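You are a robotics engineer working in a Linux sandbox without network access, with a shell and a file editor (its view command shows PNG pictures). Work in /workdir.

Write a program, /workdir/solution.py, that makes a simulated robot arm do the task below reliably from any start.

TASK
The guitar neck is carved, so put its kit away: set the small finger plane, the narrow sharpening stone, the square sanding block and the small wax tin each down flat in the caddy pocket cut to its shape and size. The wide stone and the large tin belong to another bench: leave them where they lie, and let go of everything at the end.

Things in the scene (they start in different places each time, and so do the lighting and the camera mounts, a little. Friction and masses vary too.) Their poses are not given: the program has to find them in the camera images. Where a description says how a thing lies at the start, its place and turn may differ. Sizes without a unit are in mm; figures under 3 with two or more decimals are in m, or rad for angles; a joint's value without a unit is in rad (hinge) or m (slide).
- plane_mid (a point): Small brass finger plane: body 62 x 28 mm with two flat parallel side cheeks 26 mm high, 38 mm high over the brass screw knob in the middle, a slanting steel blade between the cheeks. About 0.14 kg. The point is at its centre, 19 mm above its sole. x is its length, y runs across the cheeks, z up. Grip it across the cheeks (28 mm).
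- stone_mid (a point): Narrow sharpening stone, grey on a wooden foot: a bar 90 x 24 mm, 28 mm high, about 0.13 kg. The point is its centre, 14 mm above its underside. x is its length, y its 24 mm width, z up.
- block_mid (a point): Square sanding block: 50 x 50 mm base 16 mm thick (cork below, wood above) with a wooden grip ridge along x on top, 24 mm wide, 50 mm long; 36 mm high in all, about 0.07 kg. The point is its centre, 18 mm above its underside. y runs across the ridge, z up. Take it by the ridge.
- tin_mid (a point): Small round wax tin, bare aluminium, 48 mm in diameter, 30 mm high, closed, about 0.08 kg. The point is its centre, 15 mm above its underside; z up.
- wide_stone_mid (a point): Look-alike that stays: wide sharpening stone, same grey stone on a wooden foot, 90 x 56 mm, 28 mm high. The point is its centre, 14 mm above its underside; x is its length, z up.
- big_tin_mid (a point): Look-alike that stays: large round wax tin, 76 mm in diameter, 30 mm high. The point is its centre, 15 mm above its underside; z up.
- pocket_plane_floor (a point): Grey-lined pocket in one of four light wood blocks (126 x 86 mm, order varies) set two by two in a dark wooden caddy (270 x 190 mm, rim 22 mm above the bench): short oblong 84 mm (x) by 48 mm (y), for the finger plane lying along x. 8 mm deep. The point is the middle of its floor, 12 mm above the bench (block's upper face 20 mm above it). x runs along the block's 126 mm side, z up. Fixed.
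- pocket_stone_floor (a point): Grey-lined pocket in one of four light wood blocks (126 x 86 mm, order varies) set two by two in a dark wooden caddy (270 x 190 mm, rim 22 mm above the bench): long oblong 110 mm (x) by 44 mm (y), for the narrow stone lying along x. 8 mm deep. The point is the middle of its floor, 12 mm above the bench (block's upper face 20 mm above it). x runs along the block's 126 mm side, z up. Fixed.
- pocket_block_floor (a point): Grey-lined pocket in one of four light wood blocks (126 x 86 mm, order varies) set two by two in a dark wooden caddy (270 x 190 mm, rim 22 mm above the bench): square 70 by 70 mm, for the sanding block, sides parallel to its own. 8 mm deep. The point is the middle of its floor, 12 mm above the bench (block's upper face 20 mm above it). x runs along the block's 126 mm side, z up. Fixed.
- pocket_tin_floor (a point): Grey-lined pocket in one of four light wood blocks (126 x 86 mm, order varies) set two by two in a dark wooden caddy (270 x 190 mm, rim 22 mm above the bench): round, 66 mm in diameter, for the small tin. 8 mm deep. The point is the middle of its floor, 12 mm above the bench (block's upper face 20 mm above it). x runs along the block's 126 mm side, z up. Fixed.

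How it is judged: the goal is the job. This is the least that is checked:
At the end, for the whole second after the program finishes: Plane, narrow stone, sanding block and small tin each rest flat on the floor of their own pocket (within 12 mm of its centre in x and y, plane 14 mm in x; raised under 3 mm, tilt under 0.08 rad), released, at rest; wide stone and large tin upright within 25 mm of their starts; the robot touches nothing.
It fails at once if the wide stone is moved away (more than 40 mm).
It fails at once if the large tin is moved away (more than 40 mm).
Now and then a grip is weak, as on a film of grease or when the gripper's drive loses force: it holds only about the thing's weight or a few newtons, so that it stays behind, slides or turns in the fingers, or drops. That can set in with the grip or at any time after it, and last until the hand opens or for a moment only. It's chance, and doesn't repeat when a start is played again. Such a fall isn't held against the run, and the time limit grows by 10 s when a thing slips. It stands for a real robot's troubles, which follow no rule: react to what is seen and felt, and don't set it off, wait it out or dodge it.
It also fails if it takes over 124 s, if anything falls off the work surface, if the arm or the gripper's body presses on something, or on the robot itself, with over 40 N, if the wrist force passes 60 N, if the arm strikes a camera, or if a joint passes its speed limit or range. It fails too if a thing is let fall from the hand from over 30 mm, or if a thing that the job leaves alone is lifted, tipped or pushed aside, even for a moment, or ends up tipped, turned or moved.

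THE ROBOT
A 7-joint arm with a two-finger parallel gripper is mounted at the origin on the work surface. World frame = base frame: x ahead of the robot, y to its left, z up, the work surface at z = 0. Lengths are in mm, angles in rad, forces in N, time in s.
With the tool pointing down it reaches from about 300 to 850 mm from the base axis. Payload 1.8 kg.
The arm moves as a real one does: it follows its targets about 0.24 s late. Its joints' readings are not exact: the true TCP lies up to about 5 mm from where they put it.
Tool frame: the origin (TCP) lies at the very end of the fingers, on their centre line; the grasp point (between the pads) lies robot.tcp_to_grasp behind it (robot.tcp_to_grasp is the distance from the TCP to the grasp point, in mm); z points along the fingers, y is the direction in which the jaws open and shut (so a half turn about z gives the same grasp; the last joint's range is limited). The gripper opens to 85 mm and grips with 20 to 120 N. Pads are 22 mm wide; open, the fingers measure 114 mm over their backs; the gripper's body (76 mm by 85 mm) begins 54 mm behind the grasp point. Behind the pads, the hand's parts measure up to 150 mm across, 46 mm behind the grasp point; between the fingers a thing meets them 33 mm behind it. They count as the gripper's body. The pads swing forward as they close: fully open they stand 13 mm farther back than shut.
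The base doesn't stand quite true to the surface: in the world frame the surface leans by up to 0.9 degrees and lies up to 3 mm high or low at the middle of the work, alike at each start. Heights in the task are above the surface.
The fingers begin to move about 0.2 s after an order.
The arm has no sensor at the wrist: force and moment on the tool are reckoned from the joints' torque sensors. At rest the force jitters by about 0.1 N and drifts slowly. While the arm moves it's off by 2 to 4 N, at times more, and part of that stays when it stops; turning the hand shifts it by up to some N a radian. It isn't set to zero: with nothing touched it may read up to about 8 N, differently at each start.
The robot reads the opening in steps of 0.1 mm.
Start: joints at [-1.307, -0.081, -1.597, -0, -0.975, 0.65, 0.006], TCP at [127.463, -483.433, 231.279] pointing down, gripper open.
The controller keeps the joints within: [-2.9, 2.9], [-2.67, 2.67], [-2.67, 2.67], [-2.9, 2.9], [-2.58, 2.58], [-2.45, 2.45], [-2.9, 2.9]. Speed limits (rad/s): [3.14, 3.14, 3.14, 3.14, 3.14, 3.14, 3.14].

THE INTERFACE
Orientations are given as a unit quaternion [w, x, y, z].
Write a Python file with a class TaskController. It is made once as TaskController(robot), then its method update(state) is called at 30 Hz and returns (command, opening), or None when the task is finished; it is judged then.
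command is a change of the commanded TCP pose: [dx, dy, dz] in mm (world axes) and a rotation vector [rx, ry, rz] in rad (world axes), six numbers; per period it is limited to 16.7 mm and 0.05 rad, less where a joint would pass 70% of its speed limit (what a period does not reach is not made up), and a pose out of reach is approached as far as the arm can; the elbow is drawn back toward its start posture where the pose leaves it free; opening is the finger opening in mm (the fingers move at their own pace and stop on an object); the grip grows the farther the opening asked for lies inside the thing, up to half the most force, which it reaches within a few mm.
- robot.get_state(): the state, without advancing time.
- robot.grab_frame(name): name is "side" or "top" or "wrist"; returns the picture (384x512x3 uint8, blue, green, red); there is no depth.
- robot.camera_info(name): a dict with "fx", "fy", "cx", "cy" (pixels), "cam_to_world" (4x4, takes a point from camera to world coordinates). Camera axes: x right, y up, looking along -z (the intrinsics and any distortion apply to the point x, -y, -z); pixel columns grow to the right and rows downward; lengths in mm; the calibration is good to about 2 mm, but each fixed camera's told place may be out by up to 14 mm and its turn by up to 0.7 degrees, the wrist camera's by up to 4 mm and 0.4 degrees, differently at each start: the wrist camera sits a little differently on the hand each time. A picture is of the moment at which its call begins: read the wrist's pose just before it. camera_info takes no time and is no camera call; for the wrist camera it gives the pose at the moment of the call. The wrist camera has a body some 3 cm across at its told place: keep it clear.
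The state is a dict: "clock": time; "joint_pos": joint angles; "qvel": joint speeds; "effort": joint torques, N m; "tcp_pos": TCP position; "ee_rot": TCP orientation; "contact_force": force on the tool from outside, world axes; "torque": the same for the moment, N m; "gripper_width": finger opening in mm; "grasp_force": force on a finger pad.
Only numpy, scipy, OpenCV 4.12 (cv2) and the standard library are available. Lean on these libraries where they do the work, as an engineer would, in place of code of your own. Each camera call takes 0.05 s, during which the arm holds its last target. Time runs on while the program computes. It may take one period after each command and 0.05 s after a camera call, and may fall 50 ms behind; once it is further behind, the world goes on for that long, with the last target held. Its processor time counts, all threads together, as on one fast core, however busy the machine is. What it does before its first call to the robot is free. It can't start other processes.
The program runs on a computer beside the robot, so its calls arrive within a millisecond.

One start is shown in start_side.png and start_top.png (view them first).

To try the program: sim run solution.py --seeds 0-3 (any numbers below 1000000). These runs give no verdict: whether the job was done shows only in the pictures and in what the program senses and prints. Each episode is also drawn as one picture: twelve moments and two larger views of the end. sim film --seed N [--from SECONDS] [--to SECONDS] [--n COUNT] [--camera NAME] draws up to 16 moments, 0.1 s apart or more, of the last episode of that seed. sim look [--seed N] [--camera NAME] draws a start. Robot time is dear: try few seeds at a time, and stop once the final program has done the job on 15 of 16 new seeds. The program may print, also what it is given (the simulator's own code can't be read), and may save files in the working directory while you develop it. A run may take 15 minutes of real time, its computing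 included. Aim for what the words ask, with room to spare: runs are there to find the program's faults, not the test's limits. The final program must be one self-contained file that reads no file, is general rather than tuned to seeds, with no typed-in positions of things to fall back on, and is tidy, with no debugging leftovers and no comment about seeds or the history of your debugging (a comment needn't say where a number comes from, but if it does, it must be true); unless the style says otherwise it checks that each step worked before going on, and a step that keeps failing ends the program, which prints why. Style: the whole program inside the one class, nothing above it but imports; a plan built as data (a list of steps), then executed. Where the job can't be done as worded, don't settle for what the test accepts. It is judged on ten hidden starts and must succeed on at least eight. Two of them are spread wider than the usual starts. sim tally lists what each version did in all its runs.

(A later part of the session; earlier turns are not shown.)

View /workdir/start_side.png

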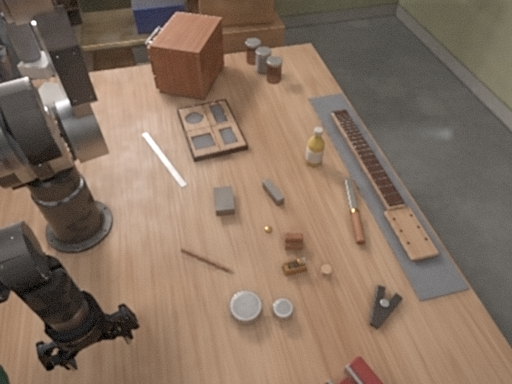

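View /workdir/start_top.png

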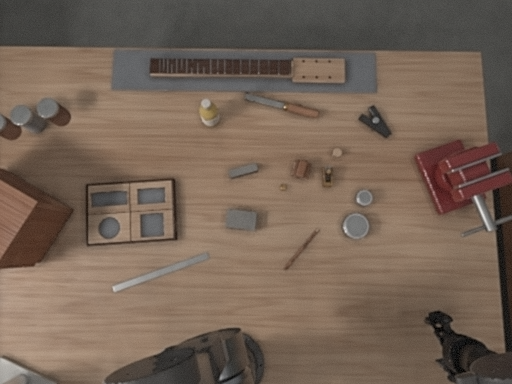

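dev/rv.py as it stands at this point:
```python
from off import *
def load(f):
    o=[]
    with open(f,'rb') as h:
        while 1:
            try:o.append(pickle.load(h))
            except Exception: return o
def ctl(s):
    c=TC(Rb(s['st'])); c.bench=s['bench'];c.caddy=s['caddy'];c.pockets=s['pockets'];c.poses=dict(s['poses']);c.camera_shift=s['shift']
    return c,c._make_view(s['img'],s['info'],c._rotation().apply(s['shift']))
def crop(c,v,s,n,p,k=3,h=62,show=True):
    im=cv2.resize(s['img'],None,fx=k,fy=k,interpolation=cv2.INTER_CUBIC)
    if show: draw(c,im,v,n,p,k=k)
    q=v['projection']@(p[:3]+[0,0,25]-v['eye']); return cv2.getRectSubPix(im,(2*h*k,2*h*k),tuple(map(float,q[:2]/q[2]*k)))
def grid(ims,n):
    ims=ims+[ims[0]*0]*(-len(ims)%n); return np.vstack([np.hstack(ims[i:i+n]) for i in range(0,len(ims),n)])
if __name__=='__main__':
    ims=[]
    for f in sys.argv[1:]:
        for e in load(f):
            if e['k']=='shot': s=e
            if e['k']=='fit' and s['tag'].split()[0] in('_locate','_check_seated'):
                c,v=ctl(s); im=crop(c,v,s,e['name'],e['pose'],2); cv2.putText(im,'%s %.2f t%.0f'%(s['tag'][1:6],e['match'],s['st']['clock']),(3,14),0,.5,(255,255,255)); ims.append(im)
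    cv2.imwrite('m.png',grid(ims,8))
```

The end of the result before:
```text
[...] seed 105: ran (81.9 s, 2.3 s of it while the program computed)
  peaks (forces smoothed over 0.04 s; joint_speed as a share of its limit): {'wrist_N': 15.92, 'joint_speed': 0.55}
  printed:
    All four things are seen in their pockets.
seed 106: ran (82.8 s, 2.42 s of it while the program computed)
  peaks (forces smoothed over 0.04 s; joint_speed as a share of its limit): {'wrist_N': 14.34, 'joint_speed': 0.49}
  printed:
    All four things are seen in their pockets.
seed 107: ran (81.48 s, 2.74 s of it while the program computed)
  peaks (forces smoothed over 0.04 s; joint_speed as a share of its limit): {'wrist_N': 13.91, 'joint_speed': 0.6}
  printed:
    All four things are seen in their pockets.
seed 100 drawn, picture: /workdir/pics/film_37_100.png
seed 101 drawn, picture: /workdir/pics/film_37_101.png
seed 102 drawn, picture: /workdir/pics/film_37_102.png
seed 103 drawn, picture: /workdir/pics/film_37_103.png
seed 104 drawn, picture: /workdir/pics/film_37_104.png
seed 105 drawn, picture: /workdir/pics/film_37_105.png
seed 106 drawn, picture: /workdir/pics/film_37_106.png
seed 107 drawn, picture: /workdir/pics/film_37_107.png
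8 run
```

```bash
cd /workdir; cat > dev/ends.py <<'E'
import cv2,numpy as np,sys
rows=[]
for f in sys.argv[1:]:
    im=cv2.imread(f); z=lambda a:cv2.resize(a[20:200,70:260],(316,300),interpolation=cv2.INTER_CUBIC)
    w=im[675:975,100:480].copy(); cv2.putText(w,f[-7:-4],(4,20),0,.7,(255,255,255),2)
    rows.append(np.hstack([w,z(im[:225,:300]),z(im[450:675,900:])]))
cv2.imwrite('m.png',np.vstack([np.hstack(rows[i:i+2]) for i in range(0,len(rows),2)]))
E
python3 dev/ends.py pics/film_37_10?.png
```

View /workdir/m.png

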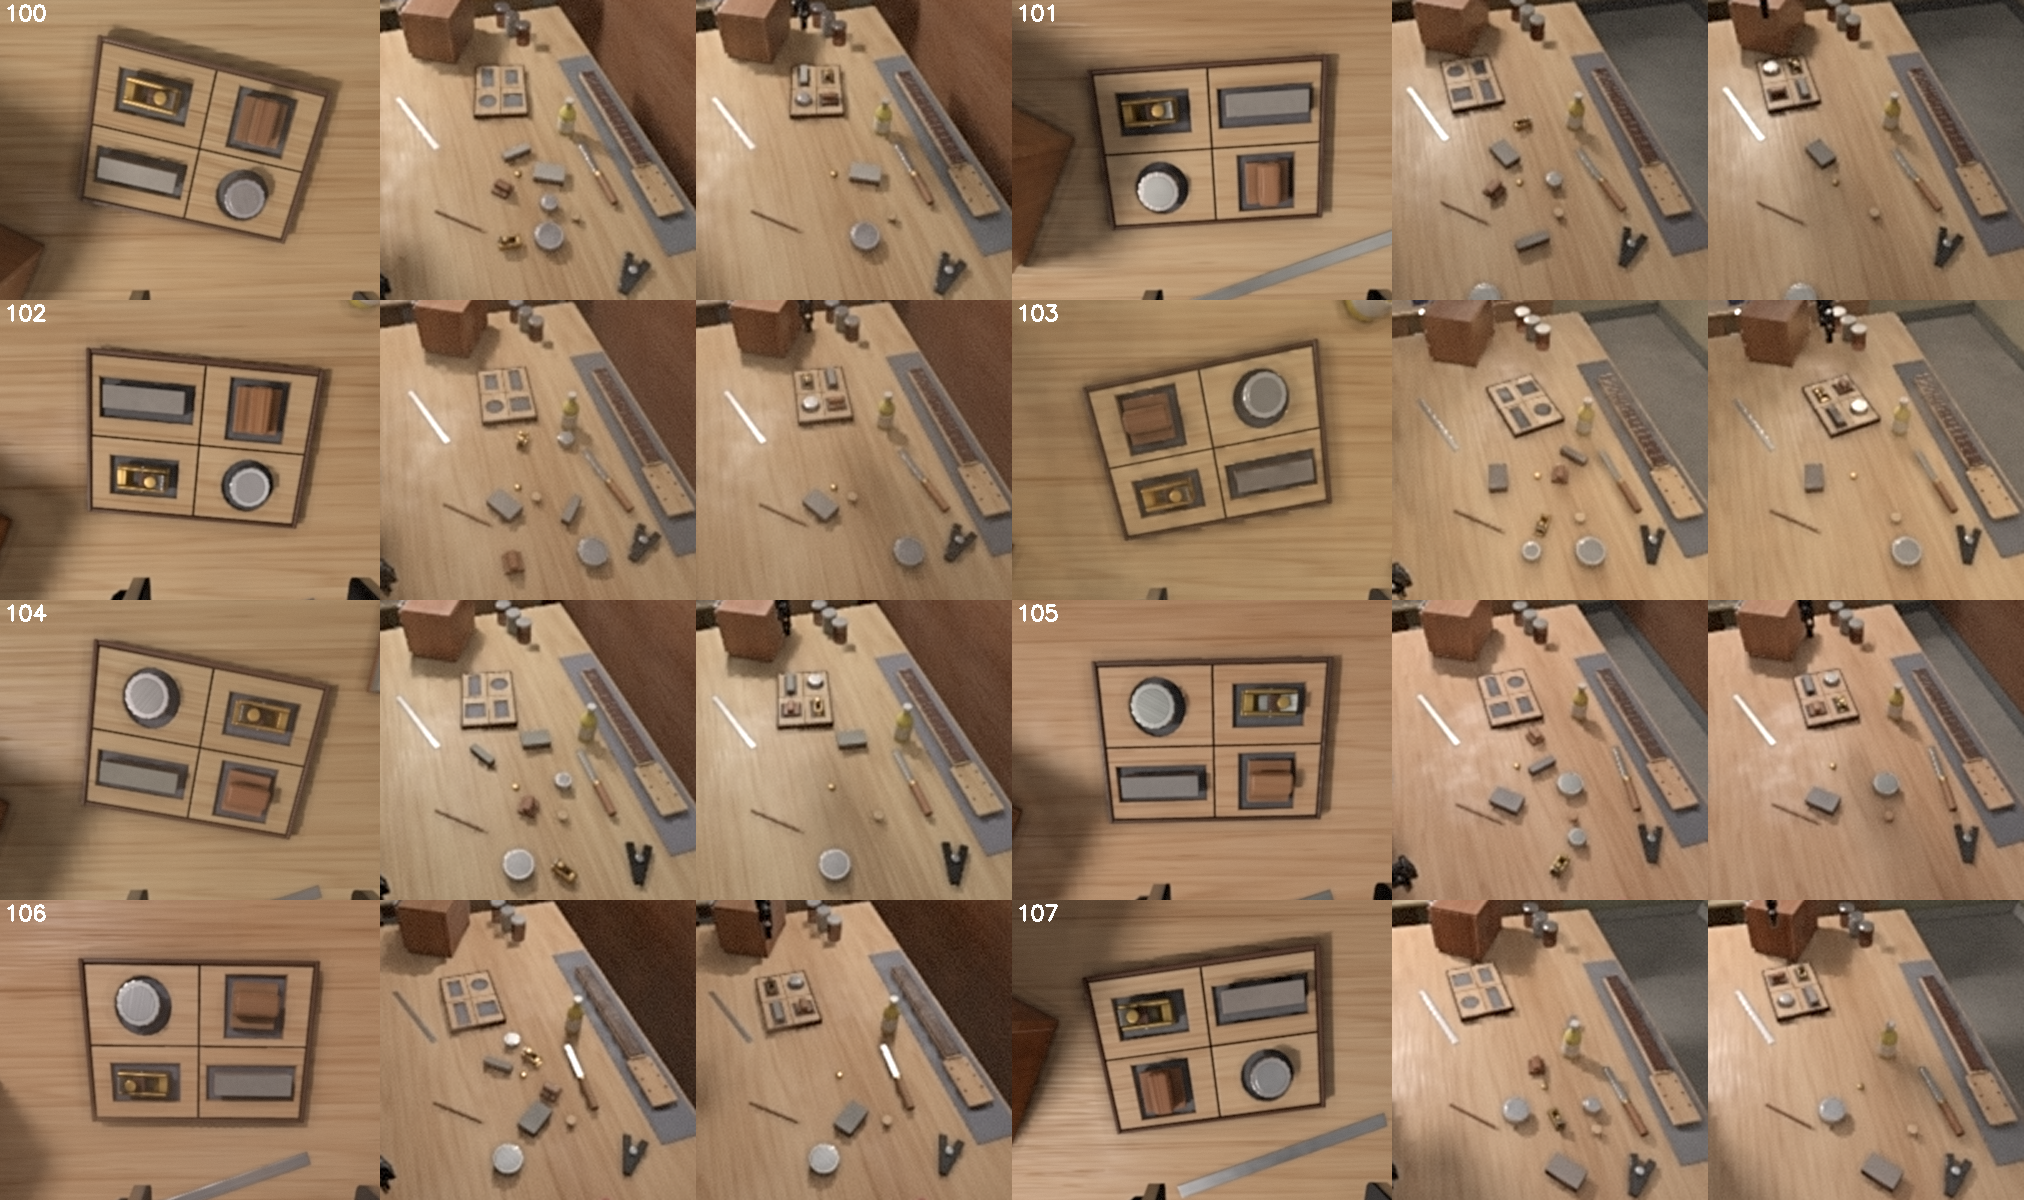

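```bash
cd /workdir; sim run solution.py --seeds 108-115 | tee out.txt | grep -v drawn; python3 dev/ends.py $(grep drawn out.txt | awk '{print $NF}')
```

View /workdir/m.png

```text
seed 108: ran (67.22 s, 1.97 s of it while the program computed)
  peaks (forces smoothed over 0.04 s; joint_speed as a share of its limit): {'wrist_N': 23.01, 'joint_speed': 0.49}
  printed:
    49.5 s, plane: not seen in its pocket
    52.4 s, plane: cannot be found lying flat
    56.9 s, plane: cannot be found lying flat
    61.4 s, plane: cannot be found lying flat
    65.9 s, plane: cannot be found lying flat
    Stopped after 5 failures; the last: cannot be found lying flat
seed 109: ran (101.58 s, 2.1 s of it while the program computed)
  peaks (forces smoothed over 0.04 s; joint_speed as a share of its limit): {'wrist_N': 15.65, 'joint_speed': 0.6}
  printed:
    82.1 s, plane: not seen in its pocket
    85.3 s, plane: cannot be found lying flat
    90.3 s, plane: cannot be found lying flat
    95.3 s, plane: cannot be found lying flat
    100.2 s, plane: cannot be found lying flat
    Stopped after 5 failures; the last: cannot be found lying flat
seed 110: ran (76.83 s, 2.33 s of it while the program computed)
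  peaks (forces smoothed over 0.04 s; joint_speed as a share of its limit): {'wrist_N': 13.18, 'joint_speed': 0.45}
  printed:
    All four things are seen in their pockets.
seed 111: ran (87.03 s, 2.68 s of it while the program computed)
  peaks (forces smoothed over 0.04 s; joint_speed as a share of its limit): {'wrist_N': 17.04, 'joint_speed': 0.57}
  printed:
    All four things are seen in their pockets.
seed 112: ran (87.77 s, 2.72 s of it while the program computed)
  peaks (forces smoothed over 0.04 s; joint_speed as a share of its limit): {'wrist_N': 11.27, 'joint_speed': 0.48}
  printed:
    All four things are seen in their pockets.
seed 113: ran (81.91 s, 2.34 s of it while the program computed)
  peaks (forces smoothed over 0.04 s; joint_speed as a share of its limit): {'wrist_N': 21.54, 'joint_speed': 0.45}
  printed:
    All four things are seen in their pockets.
seed 114: ran (92.31 s, 2.58 s of it while the program computed)
  peaks (forces smoothed over 0.04 s; joint_speed as a share of its limit): {'wrist_N': 18.3, 'joint_speed': 0.59}
  printed:
    42.0 s, plane: slipped from the fingers
    All four things are seen in their pockets.
seed 115: ran (71.41 s, 2.12 s of it while the program computed)
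  peaks (forces smoothed over 0.04 s; joint_speed as a share of its limit): {'wrist_N': 15.54, 'joint_speed': 0.46}
  printed:
    52.4 s, plane: not seen in its pocket
    55.3 s, plane: cannot be found lying flat
    60.2 s, plane: cannot be found lying flat
    65.1 s, plane: cannot be found lying flat
    70.1 s, plane: cannot be found lying flat
    Stopped after 5 failures; the last: cannot be found lying flat
8 run
```

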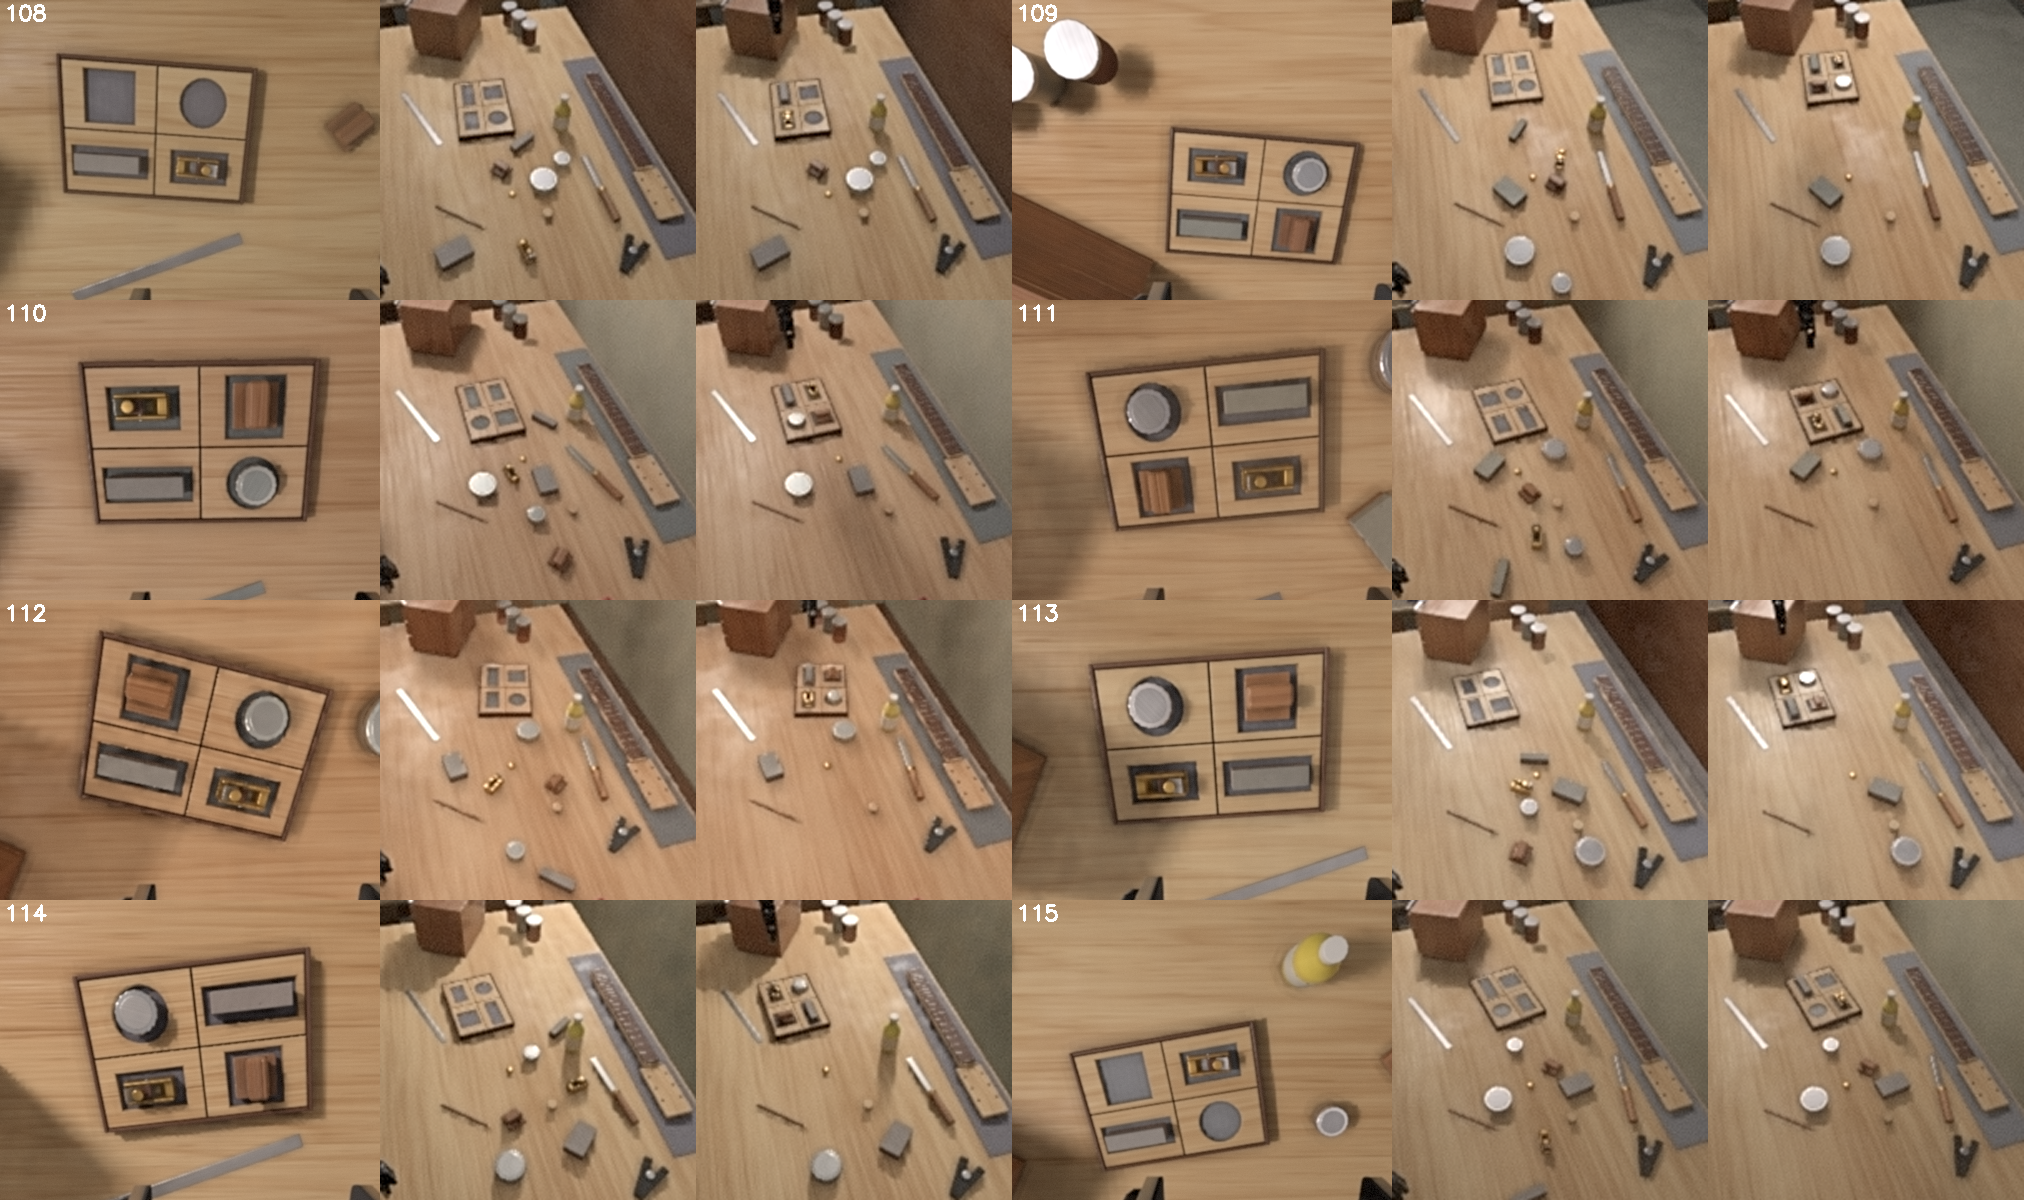

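```bash
cd /workdir; cat solution.py dev/wrap.py > dev/logged.py; cat >> dev/logged.py <<'E'
TaskController.MAX_FAILURES=3
TaskController.KIT={k:TaskController.KIT[k] for k in ('plane','stone','tin','block')}
E
for s in 108 109 115; do sim run dev/logged.py --seeds $s > o$s.txt & done; wait; cat o1*.txt | grep -v drawn; F=$(ls -t data/r_* | head -3); echo $F; cat > dev/t12.py <<'E'
from rv import *
ims=[]
for f in sys.argv[1:]:
    k=0
    for e in load(f):
        if e['k']=='shot': s=e
        if e['k']=='fit' and e['name']=='plane' and e['radius']<50 and k<5:
            k+=1
            c,v=ctl(s); p=s['poses']['plane']
            X,Y=np.meshgrid(np.arange(-25,25,.4),np.arange(-45,45,.4)); P=np.dstack([c._to_world(p,np.dstack([Y,X])),0*X+p[2]+26])
            v['img']=s['img']; F=c._sample(v,'brass',P); g=lambda x:cv2.cvtColor(np.clip(x,0,255).astype(np.uint8),cv2.COLOR_GRAY2BGR)
            im=np.vstack([c._sample(v,'img',P),g(128+F[...,2]*200),g(128+F[...,1]*200),g(F[...,3]*255),g((F[...,0]-2.7)*100)]); cv2.putText(im,'%s %.2f'%(s['tag'][1:4],e['match']),(3,14),0,.5,(255,255,255)); ims.append(im)
cv2.imwrite('m.png',grid(ims,15))
E
python3 dev/t12.py $F
```

View /workdir/m.png

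```text
seed 108: ran (43.51 s, 1.93 s of it while the program computed)
  peaks (forces smoothed over 0.04 s; joint_speed as a share of its limit): {'wrist_N': 23.24, 'joint_speed': 0.46}
  printed:
    log 32090 0
    9.8 bench [-1.   1.1 -1.6]
    19.7 shift [3.3 0.7 0. ] caddy [476.8 210.6  -1.9   1.5] felt 5.1
    35.0 plane contact 1.4 off [0. 0.] match 0.36 / 0.00
    35.0 s, plane: not seen in its pocket
    37.7 s, plane: cannot be found lying flat
    42.2 s, plane: cannot be found lying flat
    Stopped after 3 failures; the last: cannot be found lying flat
1 run
seed 109: ran (43.57 s, 1.98 s of it while the program computed)
  peaks (forces smoothed over 0.04 s; joint_speed as a share of its limit): {'wrist_N': 13.58, 'joint_speed': 0.46}
  printed:
    log 30377 0
    9.8 bench [ 2.4  2.6 -2.1]
    19.9 shift [-1.2 -4.5  0. ] caddy [549.2 338.    0.1   1.5] felt 4.7
    34.2 plane contact 2.2 off [0. 0.] match 0.49 / 0.11
    34.2 s, plane: not seen in its pocket
    37.3 s, plane: cannot be found lying flat
    42.2 s, plane: cannot be found lying flat
    Stopped after 3 failures; the last: cannot be found lying flat
1 run
seed 115: ran (44.68 s, 2.09 s of it while the program computed)
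  peaks (forces smoothed over 0.04 s; joint_speed as a share of its limit): {'wrist_N': 11.11, 'joint_speed': 0.46}
  printed:
    log 28351 0
    9.8 bench [ 2.6  9.  -6.3]
    19.8 shift [-2.5  1.2  0. ] caddy [548.5 252.3  -2.6   1.7] felt 6.7
    35.5 plane contact -2.0 off [0. 0.] match 0.49 / 0.15
    35.5 s, plane: not seen in its pocket
    38.4 s, plane: cannot be found lying flat
    43.3 s, plane: cannot be found lying flat
    Stopped after 3 failures; the last: cannot be found lying flat
1 run
data/r_28351_0.pkl data/r_30377_0.pkl data/r_32090_0.pkl
```

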